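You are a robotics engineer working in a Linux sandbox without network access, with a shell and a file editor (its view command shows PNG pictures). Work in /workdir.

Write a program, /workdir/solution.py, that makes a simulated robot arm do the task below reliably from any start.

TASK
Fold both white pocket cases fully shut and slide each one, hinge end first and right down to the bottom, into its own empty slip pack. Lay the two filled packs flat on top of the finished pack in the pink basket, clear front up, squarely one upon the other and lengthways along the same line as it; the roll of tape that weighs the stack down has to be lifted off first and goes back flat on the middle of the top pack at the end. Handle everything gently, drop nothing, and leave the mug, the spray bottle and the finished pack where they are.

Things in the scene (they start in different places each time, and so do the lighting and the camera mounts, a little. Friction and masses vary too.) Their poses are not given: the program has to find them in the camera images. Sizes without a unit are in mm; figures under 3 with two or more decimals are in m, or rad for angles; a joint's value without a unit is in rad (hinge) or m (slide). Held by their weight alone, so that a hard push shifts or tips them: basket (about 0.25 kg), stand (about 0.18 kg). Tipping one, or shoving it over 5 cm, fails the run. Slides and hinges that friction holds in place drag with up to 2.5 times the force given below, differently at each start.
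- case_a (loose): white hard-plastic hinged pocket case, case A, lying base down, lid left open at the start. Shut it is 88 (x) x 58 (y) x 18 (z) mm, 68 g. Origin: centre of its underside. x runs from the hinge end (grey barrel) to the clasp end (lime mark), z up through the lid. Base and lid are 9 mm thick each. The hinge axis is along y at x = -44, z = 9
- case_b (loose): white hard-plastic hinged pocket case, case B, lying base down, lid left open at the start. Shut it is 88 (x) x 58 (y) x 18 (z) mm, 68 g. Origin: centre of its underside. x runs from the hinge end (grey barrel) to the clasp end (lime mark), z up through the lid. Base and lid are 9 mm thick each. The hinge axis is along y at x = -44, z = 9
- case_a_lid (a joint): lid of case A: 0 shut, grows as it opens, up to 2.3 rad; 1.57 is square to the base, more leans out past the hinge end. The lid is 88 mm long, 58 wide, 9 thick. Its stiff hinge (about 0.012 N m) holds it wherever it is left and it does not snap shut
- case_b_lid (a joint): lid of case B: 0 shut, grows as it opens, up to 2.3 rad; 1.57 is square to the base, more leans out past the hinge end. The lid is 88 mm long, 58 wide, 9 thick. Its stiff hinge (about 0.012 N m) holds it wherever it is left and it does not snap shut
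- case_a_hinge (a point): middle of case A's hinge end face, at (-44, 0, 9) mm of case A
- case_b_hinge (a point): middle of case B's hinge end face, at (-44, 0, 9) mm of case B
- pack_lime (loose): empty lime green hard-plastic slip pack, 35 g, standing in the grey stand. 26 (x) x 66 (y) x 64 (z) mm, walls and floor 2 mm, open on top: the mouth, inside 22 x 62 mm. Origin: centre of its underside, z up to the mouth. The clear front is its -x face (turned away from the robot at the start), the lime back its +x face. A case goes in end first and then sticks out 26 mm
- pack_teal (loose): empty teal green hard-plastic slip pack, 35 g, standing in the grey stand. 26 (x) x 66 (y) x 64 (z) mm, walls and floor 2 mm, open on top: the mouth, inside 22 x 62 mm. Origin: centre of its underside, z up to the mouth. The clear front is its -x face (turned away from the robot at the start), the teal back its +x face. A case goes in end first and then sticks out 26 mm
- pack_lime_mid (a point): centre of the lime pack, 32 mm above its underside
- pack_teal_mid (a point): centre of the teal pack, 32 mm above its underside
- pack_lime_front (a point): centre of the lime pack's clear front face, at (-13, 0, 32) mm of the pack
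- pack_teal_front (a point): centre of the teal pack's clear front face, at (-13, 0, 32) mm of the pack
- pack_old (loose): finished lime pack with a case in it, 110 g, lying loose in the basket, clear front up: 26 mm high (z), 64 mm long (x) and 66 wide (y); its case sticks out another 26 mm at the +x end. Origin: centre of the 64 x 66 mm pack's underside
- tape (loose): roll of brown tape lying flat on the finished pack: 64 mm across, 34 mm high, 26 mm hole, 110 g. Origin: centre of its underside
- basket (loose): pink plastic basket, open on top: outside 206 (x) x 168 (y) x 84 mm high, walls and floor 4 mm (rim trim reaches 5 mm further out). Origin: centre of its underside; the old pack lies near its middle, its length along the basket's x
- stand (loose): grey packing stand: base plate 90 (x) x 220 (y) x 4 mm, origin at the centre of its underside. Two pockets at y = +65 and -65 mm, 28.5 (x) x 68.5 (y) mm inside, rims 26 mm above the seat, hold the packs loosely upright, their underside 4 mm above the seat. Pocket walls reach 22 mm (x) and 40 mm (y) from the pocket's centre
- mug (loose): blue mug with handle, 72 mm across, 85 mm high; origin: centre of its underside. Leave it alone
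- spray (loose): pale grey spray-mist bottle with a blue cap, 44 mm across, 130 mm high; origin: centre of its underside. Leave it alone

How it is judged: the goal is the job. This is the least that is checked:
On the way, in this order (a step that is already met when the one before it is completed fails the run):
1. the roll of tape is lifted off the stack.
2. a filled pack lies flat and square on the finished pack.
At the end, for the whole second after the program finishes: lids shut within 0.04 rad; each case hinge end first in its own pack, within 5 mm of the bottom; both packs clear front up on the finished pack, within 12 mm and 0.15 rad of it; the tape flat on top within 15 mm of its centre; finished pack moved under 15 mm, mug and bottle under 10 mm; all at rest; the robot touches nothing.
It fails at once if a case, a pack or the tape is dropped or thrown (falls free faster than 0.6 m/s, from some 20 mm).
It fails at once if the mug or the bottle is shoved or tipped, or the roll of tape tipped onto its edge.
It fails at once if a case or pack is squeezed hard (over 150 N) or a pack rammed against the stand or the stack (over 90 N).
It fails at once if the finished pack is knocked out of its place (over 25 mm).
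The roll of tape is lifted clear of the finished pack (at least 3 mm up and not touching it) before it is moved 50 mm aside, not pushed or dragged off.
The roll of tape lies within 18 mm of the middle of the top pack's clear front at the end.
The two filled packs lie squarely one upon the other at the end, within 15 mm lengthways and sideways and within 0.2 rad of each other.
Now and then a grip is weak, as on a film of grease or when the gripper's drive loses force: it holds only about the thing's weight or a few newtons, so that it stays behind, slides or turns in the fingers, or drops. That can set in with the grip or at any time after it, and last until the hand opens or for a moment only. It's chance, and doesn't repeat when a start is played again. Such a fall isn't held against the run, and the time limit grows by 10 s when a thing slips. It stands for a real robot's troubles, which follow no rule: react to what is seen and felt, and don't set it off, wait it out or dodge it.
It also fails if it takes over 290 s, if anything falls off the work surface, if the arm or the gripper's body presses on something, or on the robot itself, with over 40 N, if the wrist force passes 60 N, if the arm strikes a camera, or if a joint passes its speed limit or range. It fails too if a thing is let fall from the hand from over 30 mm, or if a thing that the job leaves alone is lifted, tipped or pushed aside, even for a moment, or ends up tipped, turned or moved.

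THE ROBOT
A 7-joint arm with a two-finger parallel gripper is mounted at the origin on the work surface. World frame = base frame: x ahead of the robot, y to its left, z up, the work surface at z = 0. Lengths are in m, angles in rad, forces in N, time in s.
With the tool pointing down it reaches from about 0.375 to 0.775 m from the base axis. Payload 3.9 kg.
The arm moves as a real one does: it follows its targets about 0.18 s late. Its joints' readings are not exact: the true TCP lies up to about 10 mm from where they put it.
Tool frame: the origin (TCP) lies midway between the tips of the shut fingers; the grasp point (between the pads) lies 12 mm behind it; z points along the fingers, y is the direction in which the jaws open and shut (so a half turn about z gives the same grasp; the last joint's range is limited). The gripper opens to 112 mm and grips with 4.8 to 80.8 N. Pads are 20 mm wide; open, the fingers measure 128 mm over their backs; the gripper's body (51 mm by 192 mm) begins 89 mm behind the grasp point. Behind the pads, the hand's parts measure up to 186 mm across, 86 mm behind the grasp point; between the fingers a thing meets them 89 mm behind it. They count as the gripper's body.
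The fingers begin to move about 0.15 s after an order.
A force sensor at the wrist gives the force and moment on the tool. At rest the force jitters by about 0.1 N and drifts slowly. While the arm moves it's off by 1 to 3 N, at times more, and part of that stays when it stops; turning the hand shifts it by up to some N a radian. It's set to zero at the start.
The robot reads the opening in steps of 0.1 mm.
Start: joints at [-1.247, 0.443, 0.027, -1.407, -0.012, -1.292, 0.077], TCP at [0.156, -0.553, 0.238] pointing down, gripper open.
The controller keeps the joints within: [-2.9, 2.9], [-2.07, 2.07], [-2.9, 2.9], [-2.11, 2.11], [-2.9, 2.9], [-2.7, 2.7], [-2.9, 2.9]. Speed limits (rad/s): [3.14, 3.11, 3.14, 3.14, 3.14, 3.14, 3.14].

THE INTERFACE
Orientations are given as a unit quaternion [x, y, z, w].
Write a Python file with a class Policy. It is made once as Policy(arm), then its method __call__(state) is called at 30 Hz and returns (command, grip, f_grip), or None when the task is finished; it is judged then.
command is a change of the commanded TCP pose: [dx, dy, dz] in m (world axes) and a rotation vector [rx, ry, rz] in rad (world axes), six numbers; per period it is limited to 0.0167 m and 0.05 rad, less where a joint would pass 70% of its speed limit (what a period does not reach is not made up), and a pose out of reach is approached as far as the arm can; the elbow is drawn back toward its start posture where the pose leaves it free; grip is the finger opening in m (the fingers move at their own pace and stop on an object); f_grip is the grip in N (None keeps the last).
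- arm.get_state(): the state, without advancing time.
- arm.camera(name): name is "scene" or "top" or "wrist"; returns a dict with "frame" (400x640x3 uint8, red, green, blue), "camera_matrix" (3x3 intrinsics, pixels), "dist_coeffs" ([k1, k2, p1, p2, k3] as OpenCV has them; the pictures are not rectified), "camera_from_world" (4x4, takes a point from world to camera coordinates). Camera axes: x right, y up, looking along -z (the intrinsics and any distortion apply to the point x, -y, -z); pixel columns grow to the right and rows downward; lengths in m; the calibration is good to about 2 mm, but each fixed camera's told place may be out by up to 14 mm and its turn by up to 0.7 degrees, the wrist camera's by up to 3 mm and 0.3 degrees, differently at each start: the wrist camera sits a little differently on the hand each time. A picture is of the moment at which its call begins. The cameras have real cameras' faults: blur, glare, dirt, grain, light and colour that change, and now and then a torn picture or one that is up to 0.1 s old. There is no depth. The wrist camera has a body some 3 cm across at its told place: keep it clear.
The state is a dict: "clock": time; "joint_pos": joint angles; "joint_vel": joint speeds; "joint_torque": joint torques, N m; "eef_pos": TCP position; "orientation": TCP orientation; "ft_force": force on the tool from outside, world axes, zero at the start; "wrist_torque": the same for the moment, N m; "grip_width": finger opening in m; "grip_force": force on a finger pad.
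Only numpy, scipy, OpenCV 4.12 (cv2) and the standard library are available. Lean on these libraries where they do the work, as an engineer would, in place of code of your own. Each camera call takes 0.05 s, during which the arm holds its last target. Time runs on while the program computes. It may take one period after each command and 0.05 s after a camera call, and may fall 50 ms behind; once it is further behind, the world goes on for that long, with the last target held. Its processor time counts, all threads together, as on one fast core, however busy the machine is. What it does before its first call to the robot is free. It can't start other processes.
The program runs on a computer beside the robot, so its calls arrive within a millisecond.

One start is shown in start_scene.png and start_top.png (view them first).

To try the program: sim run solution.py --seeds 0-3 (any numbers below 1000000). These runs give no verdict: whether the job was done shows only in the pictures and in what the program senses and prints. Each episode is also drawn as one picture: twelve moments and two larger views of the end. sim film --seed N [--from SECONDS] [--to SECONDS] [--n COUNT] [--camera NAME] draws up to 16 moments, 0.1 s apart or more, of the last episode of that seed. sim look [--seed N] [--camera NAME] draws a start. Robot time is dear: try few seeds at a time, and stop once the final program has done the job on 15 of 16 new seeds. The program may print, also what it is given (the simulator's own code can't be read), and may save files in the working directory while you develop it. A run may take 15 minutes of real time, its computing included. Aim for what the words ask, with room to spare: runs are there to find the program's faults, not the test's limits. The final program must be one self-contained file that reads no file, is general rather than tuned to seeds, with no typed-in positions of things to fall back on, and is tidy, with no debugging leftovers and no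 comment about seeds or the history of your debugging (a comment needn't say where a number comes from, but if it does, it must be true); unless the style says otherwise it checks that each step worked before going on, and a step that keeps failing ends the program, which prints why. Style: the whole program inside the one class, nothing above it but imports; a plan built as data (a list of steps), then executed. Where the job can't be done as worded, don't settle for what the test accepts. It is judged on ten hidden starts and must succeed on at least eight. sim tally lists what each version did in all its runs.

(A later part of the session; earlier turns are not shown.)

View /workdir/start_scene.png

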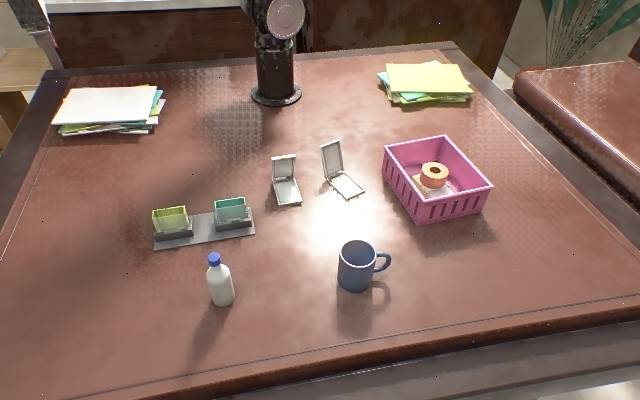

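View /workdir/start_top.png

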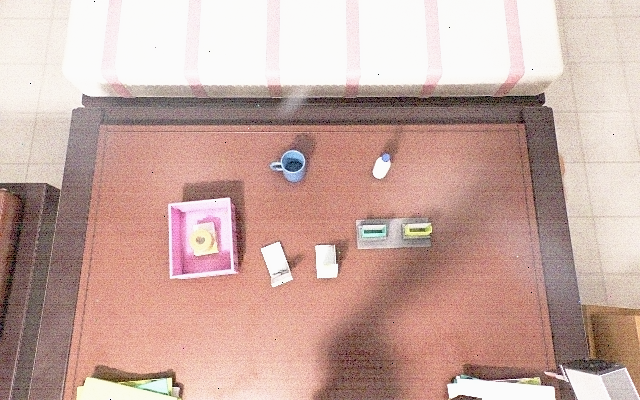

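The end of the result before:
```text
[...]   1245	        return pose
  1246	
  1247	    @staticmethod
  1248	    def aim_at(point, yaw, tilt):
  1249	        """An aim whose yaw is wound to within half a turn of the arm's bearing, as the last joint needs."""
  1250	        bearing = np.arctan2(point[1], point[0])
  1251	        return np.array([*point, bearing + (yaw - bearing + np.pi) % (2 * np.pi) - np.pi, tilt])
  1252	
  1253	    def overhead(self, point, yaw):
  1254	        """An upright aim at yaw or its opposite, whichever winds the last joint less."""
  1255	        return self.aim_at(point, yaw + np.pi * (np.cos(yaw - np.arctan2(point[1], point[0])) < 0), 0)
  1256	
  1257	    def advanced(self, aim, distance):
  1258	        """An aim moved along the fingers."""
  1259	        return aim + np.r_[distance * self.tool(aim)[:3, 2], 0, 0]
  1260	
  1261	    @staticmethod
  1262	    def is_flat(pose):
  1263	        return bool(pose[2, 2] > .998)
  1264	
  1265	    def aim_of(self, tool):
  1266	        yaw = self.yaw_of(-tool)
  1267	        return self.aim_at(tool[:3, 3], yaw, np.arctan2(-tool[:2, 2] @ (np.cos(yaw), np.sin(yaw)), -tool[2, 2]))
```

View /workdir/pics/film_23_5.png

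```bash
cd /workdir && sed -n 272,282p solution.py; cat dev/run.py dev/mkfault.py dev/lg.py dev/show.py dev/pk.py; ls -t pics | head; sim tally | tail -30
```

```bash
cd /workdir && cat data/run_223644914.txt | cut -c1-220
```

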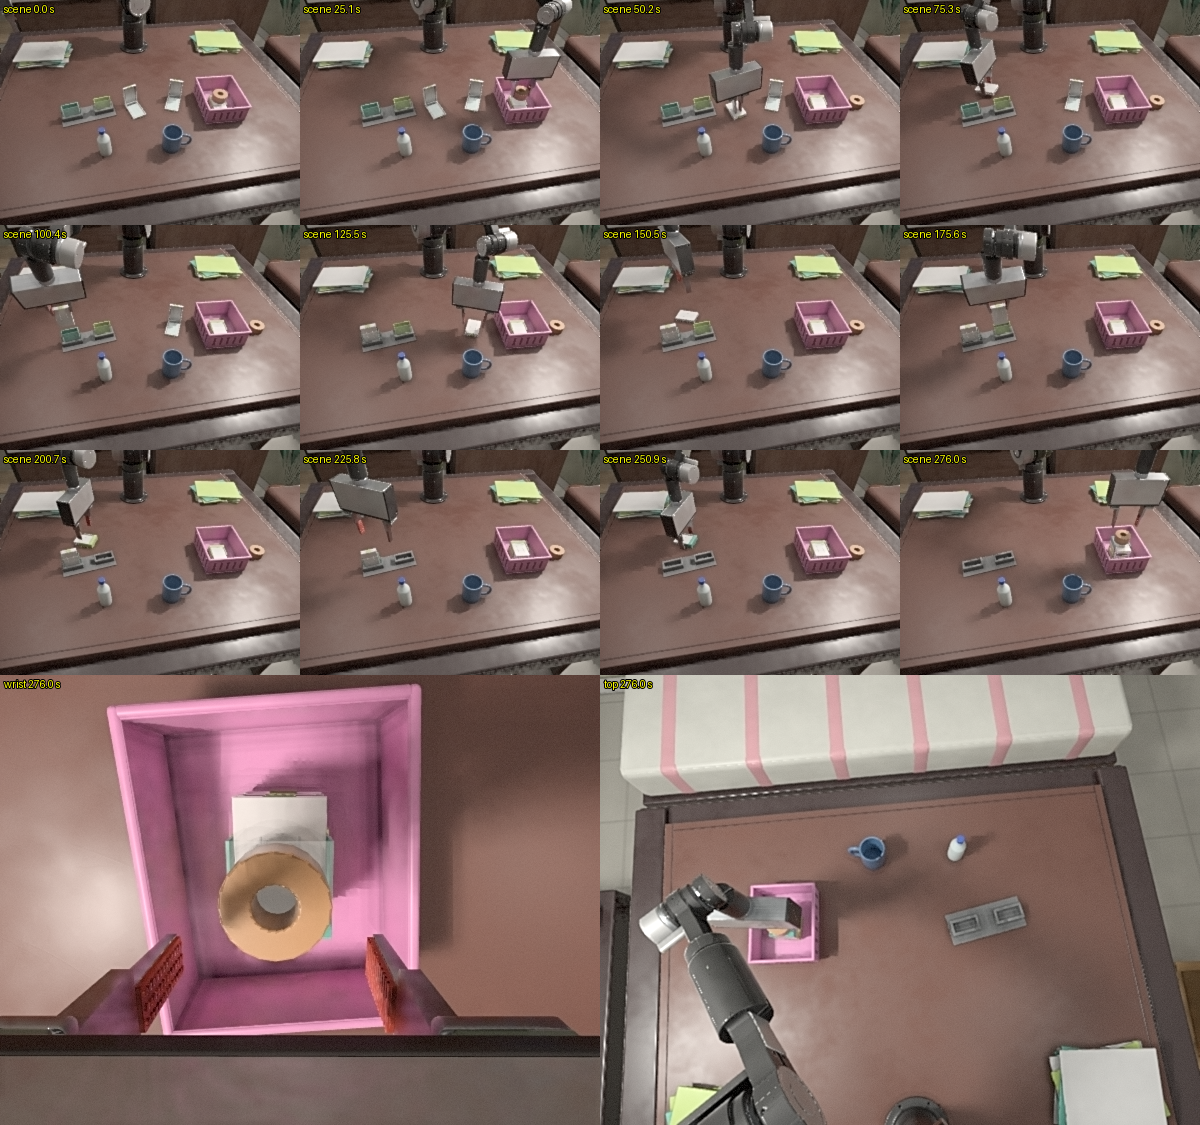

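```text

    # ----------------------------------------------------------------- filling

    def lean_to(self, name, along, height):
        """Lean the hand over the +x end of a thing on the bench; returns the view and the aim for a grip."""
        thing = self.things[name]

        def grip():
            point = (*self.apply(thing.pose, (along, 0, 0))[:2], self.floor + height)
            return self.aim_at(point, self.yaw_of(thing.pose) + np.pi, self.BENCH_TILT)

import sys, os, pickle, time, copy, traceback, numpy as np
sys.path.insert(0,'/workdir')
import solution
class Policy(solution.Policy):
    def __init__(s,arm):
        np.set_printoptions(suppress=True,precision=4,linewidth=170)
        s.log=[]; s.views=[]; s.pending=None; s.notes=[]; s.fits=[]
        s.file='/workdir/data/run_%d.pkl'%(time.time_ns()//10**6%10**9); print(s.file)
        super().__init__(arm)
    def note(s,*a): s.notes.append((s.state['clock'],' '.join(map(str,a))))
    def look(s,camera='wrist'):
        v=super().look(camera)
        s.pending=dict(t=s.state['clock'],camera=camera,view={k:x for k,x in vars(v).items() if k!='tensor'},before=copy.deepcopy(s.things),held0=copy.deepcopy(s.held),floor=s.floor,stacked=list(s.stacked))
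        s.views.append(s.pending)
        return v
    def fit(s,kind,starts,*a,**k):
        f=super().fit(kind,starts,*a,**k); s.fits.append(f); return f
    def refit(s,name,*a,**k):
        p=s.things[name].pose.copy(); r=super().refit(name,*a,**k); f=s.fits[-1]
        s.note('refit',name,((f.pose-p)[:3,3]*1000).round(1),'yaw %.3f play %.4f share %.2f'%(s.yaw_of(np.linalg.inv(p)@f.pose),f.play,f.share)); return r
    def measure_grasp(s,v):
        n=len(s.fits); super().measure_grasp(v); d=s.difference(s.held.grasp,s.held.first)
        s.note('grasp',s.held.name,(d[:3]*1000).round(1),'pitch %.3f slip %.1f'%(d[4],1000*s.slip(s.held.first)),['%.2f/%.0f'%(f.share,f.evidence) for f in s.fits[n:]])
    def inspect_pack(s,*a,**k):
        n=len(s.fits); r=yield from super().inspect_pack(*a,**k); s.note('inspect',r,['%.2f/%.0f/%.4f'%(f.share,f.evidence,f.play) for f in s.fits[n:]]); return r
    def refit_empty_pack(s,name,v):
        p=s.things[name].pose.copy(); super().refit_empty_pack(name,v); s.note('pack',((s.things[name].pose-p)[:3,3]*1000).round(1),['%.2f'%f.share for f in s.fits[-2:]])
    def lower(s,e,*a,**k):
        r=yield from super().lower(e,*a,**k); s.note('lower',r and round((r-e)*1000,1),s.held and s.held.name,'xyerr',((s.state['eef_pos']-s.target[:3])[:2]*1000).round(1)); return r
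    def colour(s,*a):
        c=super().colour(*a); s.note('colour',a[2],c.round(3)); return c
    def choose_grip(s,*a):
        r=super().choose_grip(*a); s.note('grip',a[0],r[0],round(r[1],3)); return r
    def recognise(s,*a):
        f=super().recognise(*a); print('   recognise',a[0],f and (f.kind,f.pose[:3,3],'z',f.pose[:3,2].round(2),'yaw %.2f play %.3f share %.2f ev %.0f'%(s.yaw_of(f.pose),f.play,f.share,f.evidence))); return f
    def fault(s,r): return r
    def __call__(s,st):
        try: r=super().__call__(st)
        except Exception: traceback.print_exc(file=sys.stdout); r=None
        if s.pending: s.pending.update(things=copy.deepcopy(s.things),held=copy.deepcopy(s.held)); s.pending=None
        s.log.append((dict(st),s.target.copy(),s.opening,s.held.name if s.held else None))
        if r is None or (st['clock']>288 or np.linalg.norm(st['ft_force'])>40) and not getattr(s,'saved',0):
            s.saved=1
            pickle.dump((s.log,s.views),open(s.file,'wb'))
            open(s.file[:-3]+'txt','w').write('\n'.join('%.1f %s'%n for n in s.notes)+'\nmax |q| %s\n'%np.abs([l[0]['joint_pos'] for l in s.log]).max(0).round(2))
        return r and s.fault(r)
import sys
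name,spec=sys.argv[1:3]
open(f'/workdir/dev/f_{name}.py','w').write(f'''
import sys; sys.path.insert(0,'/workdir/dev')
import run
class Policy(run.Policy):
    faults={spec}
    def fault(s,r):
        # (kind, steep, skip, delay, ticks, extra width)
        h=s.held; t=s.state['clock']
        if h is not getattr(s,'last',None):
            s.last=h; s.active=None
            if h:
                key=(s.things[h.name].kind,abs(s.target[4])>.3)
                for f in s.faults:
                    if tuple(f[:2])==key:
                        f[2]-=1
                        if f[2]==-1: s.active=[t+f[3],f[4],f[5]]
        a=getattr(s,'active',None)
        if h and a and t>a[0] and a[1]>0:
            if len(a)==3: a.append(1); print('   FAULT %.1f'%t,h.name,s.state['eef_pos'].round(3),s.target[3:].round(2))
            a[1]-=1; return r[0],h.width+a[2],r[2]
        return r
''')
import pickle,sys,numpy as np
np.set_printoptions(suppress=True,precision=1,linewidth=170)
log,_=pickle.load(open(sys.argv[1],'rb'));t0,t1=map(float,sys.argv[2:4]);k=int(sys.argv[4]) if len(sys.argv)>4 else 1
for st,tg,op,h in log[::k]:
    if t0<=st['clock']<=t1: print('%.2f'%st['clock'],st['eef_pos']*1000,(st['eef_pos']-tg[:3])*1000,'F',st['ft_force'],'w %.1f f %.1f'%(st['grip_width']*1000,st['grip_force']),h)
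import sys; sys.path.insert(0,'dev'); sys.path.insert(0,'.')
from solution import *; from util import *
log,views=pickle.load(open(sys.argv[1],'rb'));t0,t1=map(float,sys.argv[2:4])
P=Policy(Record(get_state=lambda:log[0][0]));ims=[]
for r in views:
    if t0<=r['t']<=t1 and r['camera']=='wrist':
        v=Record(**r['view']);P.things=r.get('things',r['before']);P.held=r.get('held');parts=P.surroundings()
        if P.held: th=P.things[P.held.name];parts+=P.parts(th.kind,v.tool@P.held.grasp,th.play)
        I=(draw(P,v,parts,2) if parts else cv2.resize(v.image[...,::-1],None,fx=2,fy=2))[:700,280:920].copy();cv2.putText(I,'%.1f'%r['t'],(5,25),0,.8,(0,255,255),2);ims.append(I)
ims=ims[:9]
while len(ims)%3:ims.append(ims[0]*0)
cv2.imwrite('m1.png',np.vstack([np.hstack(ims[k:k+3]) for k in range(0,len(ims),3)]))
import pickle,sys,numpy as np
np.set_printoptions(suppress=True,precision=1,linewidth=170)
for f in sys.argv[2:]:
  log,_=pickle.load(open(f,'rb'));print(f)
  F=np.array([l[0]['ft_force'] for l in log]);n=np.linalg.norm(F,axis=1)
  for i in range(len(log)):
    if n[i]>float(sys.argv[1]) and n[i]==n[max(0,i-30):i+30].max(): print('  %.1f'%log[i][0]['clock'],F[i],log[i][3],(log[i][0]['eef_pos']*1000))
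film_23_5.png
film_24_6.png
film_25_7.png
film_22_4.png
film_22_3.png
part_1_3.png
film_20_3.png
film_19_2.png
film_19_1.png
film_17_1.png
version 1, dev/probe1.py: 1 runs, on seeds 0; peak wrist force 2 N, highest fall 0 mm, largest shift of a thing to be left alone 0 mm
version 2, dev/probe2.py: 10 runs, on seeds 1-10; peak wrist force 2 N, highest fall 0 mm, largest shift of a thing to be left alone 0 mm
version 3, dev/probe3.py: 2 runs, on seeds 1-2; peak wrist force 32 N, highest fall 0 mm, largest shift of a thing to be left alone 0 mm
version 4, dev/run.py: 3 runs, on seeds 1; peak wrist force 63 N, highest fall 0 mm, largest shift of a thing to be left alone 0 mm
version 5, dev/run.py: 3 runs, on seeds 1-2; peak wrist force 19 N, highest fall 1 mm, largest shift of a thing to be left alone 0 mm
version 6, dev/run.py: 3 runs, on seeds 3-4; peak wrist force 60 N, highest fall 1 mm, largest shift of a thing to be left alone 0 mm
version 7, dev/f_c.py: 1 runs, on seeds 7; peak wrist force 16 N, highest fall 31 mm, largest shift of a thing to be left alone 0 mm
version 8, dev/f_b.py: 1 runs, on seeds 6; peak wrist force 22 N, highest fall 129 mm, largest shift of a thing to be left alone 0 mm
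version 9, dev/f_a.py: 1 runs, on seeds 5; peak wrist force 36 N, highest fall 21 mm, largest shift of a thing to be left alone 0 mm
The program as it stands hasn't run.
```

```text
13.0 refit tape [-2.4 -2.3  0. ] yaw -0.000 play 0.0000 share 0.68
13.0 grip tape [ 0.5666  0.3127  0.0402 -0.0684  0.    ] 0.088
16.9 grasp tape [-1.5  0.3 16.9] pitch 0.016 slip 17.5 ['0.47/4', '0.49/6', '0.75/22']
17.3 grasp tape [-1.6  0.4 17.1] pitch 0.016 slip 17.8 ['0.73/21']
18.6 lower 1.2 tape xyerr [0.8 0.1]
21.6 refit tape [-0.   0.4  0. ] yaw -0.000 play 0.0000 share 0.71
21.6 grip tape [ 0.5665  0.313   0.0402 -0.0684  0.    ] 0.088
25.4 grasp tape [0.7 0.3 0.6] pitch -0.002 slip 1.0 ['0.61/14', '0.71/16', '0.67/16']
28.3 grasp tape [0.9 0.3 0.6] pitch -0.010 slip 1.5 ['0.67/19', '0.70/20', '0.70/20']
30.7 lower 4.2 tape xyerr [-0.2  0.2]
33.0 refit tape [-1.3  0.2  0. ] yaw -0.000 play 0.0000 share 0.72
35.4 refit finished pack [-1.6 -0.1  0. ] yaw -0.004 play 0.0011 share 0.63
35.4 colour (0, 0, 0.013) [0.356 0.33  0.314]
35.4 colour (-0.027, 0, 0.013) [0.388 0.405 0.207]
35.4 colour (0.045, 0, 0.008) [0.367 0.321 0.312]
38.7 refit case A [-1. -1.  0.] yaw 0.004 play 1.6787 share 0.86
47.3 refit case A [3.1 0.7 0. ] yaw -0.002 play 0.7291 share 0.92
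50.3 lower 2.0 None xyerr [0.9 0.2]
51.8 refit case A [-0.7 -0.5  0. ] yaw -0.001 play 0.0000 share 0.77
51.8 grip case A [ 0.5572 -0.0603  0.0082  0.2977  0.    ] 0.082
55.6 grasp case A [-0.3  0.7 -0.4] pitch 0.003 slip 1.1 ['0.86/40']
67.9 refit case A [-0.1 -0.1  0. ] yaw 0.002 play 0.0000 share 0.79
67.9 grip case A [ 0.3998 -0.18    0.0082 -1.204   0.    ] 0.082
72.3 lower -0.9 None xyerr [ 0. -0.]
73.6 grasp case A [-0.1  0.7  0.5] pitch 0.008 slip 1.1 ['0.87/41']
75.7 grasp case A [-0.1  0.8  0.7] pitch 0.011 slip 1.4 ['0.84/40']
77.8 lower -1.6 case A xyerr [-0.1  0. ]
81.0 refit case A [-0.1  0.3  0. ] yaw 0.003 play 0.0000 share 0.78
83.5 lower -0.9 None xyerr [0.1 0.4]
84.9 refit case A [-0.3 -0.   0. ] yaw -0.001 play 0.0000 share 0.75
90.1 refit case A [-2.5 -5.3 -3.3] yaw 0.001 play 0.0000 share 0.89
90.1 colour (0.044, 0, 0.004) [0.49  0.442 0.067]
90.1 colour (0.044, -0.018, 0.004) [0.424 0.312 0.264]
90.1 colour (0.044, 0.018, 0.004) [0.421 0.308 0.27 ]
92.7 lower -1.4 None xyerr [0.  0.1]
94.4 grasp case A [-0.2  0.4  0.3] pitch -0.006 slip 0.7 ['0.87/52']
94.4 colour (0.044, 0, 0.0045) [0.464 0.445 0.091]
94.4 colour (0.044, -0.018, 0.0045) [0.411 0.311 0.278]
94.4 colour (0.044, 0.018, 0.0045) [0.416 0.311 0.273]
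94.4 colour (0.044, 0, -0.0045) [0.481 0.442 0.077]
94.4 colour (0.044, -0.018, -0.0045) [0.408 0.316 0.276]
94.4 colour (0.044, 0.018, -0.0045) [0.407 0.315 0.278]
100.0 grasp case A [ 0.6  0.2 -0.6] pitch 0.002 slip 1.0 ['0.76/32']
100.0 pack [1.4 0.7 0.5] ['0.86', '0.85']
101.4 grasp case A [ 0.4  0.3 -1.2] pitch -0.011 slip 1.7 ['0.81/37']
101.4 pack [-0.2 -0.5  0.1] ['0.90', '0.79']
104.0 lower None case A xyerr [-0.5  0. ]
106.7 lower 1.2 case A xyerr [0.1 0.5]
107.7 colour (0.046, -0.016, 0.008) [0.408 0.322 0.269]
107.7 colour (0.046, 0, 0.008) [0.406 0.323 0.271]
107.7 colour (0.046, 0.016, 0.008) [0.424 0.313 0.263]
107.7 inspect True ['0.84/48/-0.0017']
111.0 refit case B [-0.4  1.   0. ] yaw 0.014 play 1.6182 share 0.84
119.3 refit case B [0.6 1.1 0. ] yaw -0.011 play 0.7229 share 0.90
122.6 lower -0.0 None xyerr [-0.8  1.2]
124.0 refit case B [-1.6 -0.7  0. ] yaw -0.011 play 0.0000 share 0.80
124.0 grip case B [ 0.5383  0.1127  0.0082 -0.4257  0.    ] 0.082
127.8 grasp case B [ 0.3  0.6 -0.4] pitch 0.000 slip 0.9 ['0.80/35']
130.9 grasp case B [ 0.3  0.7 -0.7] pitch 0.009 slip 1.4 ['0.87/42']
132.7 lower -0.1 case B xyerr [-0.3  0.1]
138.0 refit case B [-3.3 -5.4 -3.1] yaw 0.004 play 0.0000 share 0.90
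139.9 lower -1.3 None xyerr [0.1 0.2]
153.2 refit case B [-0.4  1.   0. ] yaw 0.003 play -0.0751 share 0.72
157.1 lower -4.8 None xyerr [ 0.  -0.1]
158.5 refit case B [-1.3 -2.1  0. ] yaw -0.008 play 0.0000 share 0.63
163.5 refit case B [-1.8 -4.5 -6.1] yaw 0.002 play 0.0000 share 0.88
163.5 colour (0.044, 0, 0.004) [0.486 0.448 0.067]
163.5 colour (0.044, -0.018, 0.004) [0.41  0.314 0.276]
163.5 colour (0.044, 0.018, 0.004) [0.423 0.307 0.27 ]
166.2 lower -1.1 None xyerr [0. 0.]
167.8 grasp case B [-0.4  0.6  0.2] pitch -0.005 slip 0.9 ['0.85/51']
167.8 colour (0.044, 0, 0.0045) [0.469 0.451 0.08 ]
167.8 colour (0.044, -0.018, 0.0045) [0.42  0.309 0.272]
167.8 colour (0.044, 0.018, 0.0045) [0.421 0.308 0.27 ]
167.8 colour (0.044, 0, -0.0045) [0.479 0.458 0.062]
167.8 colour (0.044, -0.018, -0.0045) [0.411 0.315 0.274]
167.8 colour (0.044, 0.018, -0.0045) [0.409 0.314 0.277]
173.4 grasp case B [ 0.3  0.8 -0.8] pitch -0.003 slip 1.3 ['0.86/41']
173.4 pack [-0.5  0.9  0.8] ['0.82', '0.84']
174.6 grasp case B [ 0.   0.4 -1.4] pitch -0.016 slip 2.0 ['0.86/41']
174.6 pack [ 0.1 -0.1  0.3] ['0.88', '0.74']
178.1 lower None case B xyerr [0.1 0.5]
181.0 lower -0.2 case B xyerr [0.1 0.6]
182.9 colour (0.046, -0.016, 0.008) [0.405 0.321 0.274]
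182.9 colour (0.046, 0, 0.008) [0.403 0.323 0.274]
182.9 colour (0.046, 0.016, 0.008) [0.43  0.314 0.256]
182.9 inspect True ['0.77/42/-0.0013']
182.9 grip left pack [ 0.5267 -0.1975  0.0406  0.1428  0.4363] 0.09
187.5 grasp left pack [ 1.4  0.3 -0.9] pitch 0.021 slip 2.4 ['0.74/27']
191.5 grasp left pack [ 2.3  0.5 -0.7] pitch 0.029 slip 3.4 ['0.67/22', '0.72/25', '0.70/24']
194.5 lower -2.6 left pack xyerr [0.3 0.1]
200.4 refit left pack [3.6 7.  0. ] yaw -0.002 play -0.0007 share 0.82
200.4 colour (0, 0, 0.013) [0.351 0.332 0.317]
200.4 colour (-0.027, 0, 0.013) [0.386 0.41  0.204]
200.4 colour (0.045, 0, 0.008) [0.356 0.33  0.313]
200.4 grip left pack [ 0.3976 -0.2719  0.0082 -1.991   0.    ] 0.09
203.8 grasp left pack [ 1.2  0.9 -0.3] pitch 0.003 slip 1.8 ['0.65/31', '0.65/29', '0.71/32']
208.8 grasp left pack [ 1.6  0.8 -1. ] pitch 0.009 slip 2.6 ['0.77/33']
211.1 lower 1.8 left pack xyerr [1.  0.5]
213.1 refit left pack [-0.6  1.8  0. ] yaw -0.001 play -0.0004 share 0.81
213.1 colour (0, 0, 0.013) [0.354 0.331 0.316]
213.1 colour (-0.027, 0, 0.013) [0.387 0.408 0.204]
213.1 colour (0.045, 0, 0.008) [0.363 0.326 0.311]
217.2 colour (0.046, -0.016, 0.008) [0.396 0.323 0.281]
217.2 colour (0.046, 0, 0.008) [0.413 0.32  0.268]
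217.2 colour (0.046, 0.016, 0.008) [0.402 0.322 0.276]
217.2 inspect True ['0.82/44/-0.0023']
217.2 grip right pack [ 0.5454 -0.3254  0.0416  0.1448  0.4363] 0.09
226.7 grip right pack [ 0.5472 -0.3255  0.0383  0.1488  0.4363] 0.09
235.7 grasp right pack [-0.5  0.2 -1.2] pitch 0.012 slip 1.6 ['0.79/28']
238.4 grasp right pack [ 0.3  0.5 -1.9] pitch 0.028 slip 2.9 ['0.71/21', '0.75/24', '0.73/23']
241.4 lower -2.5 right pack xyerr [0.2 0.1]
247.3 refit right pack [3.  6.3 0. ] yaw -0.008 play -0.0003 share 0.80
247.3 colour (0, 0, 0.013) [0.355 0.331 0.315]
247.3 colour (-0.027, 0, 0.013) [0.239 0.41  0.35 ]
247.3 colour (0.045, 0, 0.008) [0.356 0.33  0.314]
247.3 grip right pack [ 0.397  -0.2726  0.0082 -1.9968  0.    ] 0.09
252.6 grasp right pack [ 1.1  0.7 -0.3] pitch 0.002 slip 1.5 ['0.77/38']
257.6 grasp right pack [ 1.5  0.6 -0.8] pitch 0.000 slip 1.9 ['0.85/37']
259.4 lower 2.1 right pack xyerr [-1.  -0.5]
261.3 refit right pack [-1.3  0.9  0. ] yaw 0.003 play -0.0004 share 0.90
261.3 colour (0, 0, 0.013) [0.353 0.332 0.316]
261.3 colour (-0.027, 0, 0.013) [0.241 0.408 0.351]
261.3 colour (0.045, 0, 0.008) [0.358 0.33  0.312]
263.4 refit tape [ 0.7 -0.1  0. ] yaw -0.000 play 0.0000 share 0.83
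263.4 grip tape [ 0.5994  0.4801  0.0122 -0.0684  0.    ] 0.088
267.3 grasp tape [-0.   0.3 -0.8] pitch -0.002 slip 0.9 ['0.71/20', '0.71/22', '0.69/22']
270.6 grasp tape [-0.3  0.3 -1. ] pitch 0.001 slip 1.2 ['0.70/21', '0.71/22', '0.71/22']
272.5 lower -0.1 tape xyerr [-1.4  1.8]
274.4 refit tape [-1.   1.9  0. ] yaw 0.000 play 0.0000 share 0.77
max |q| [1.6  1.16 0.75 2.03 0.64 2.04 2.44]
```

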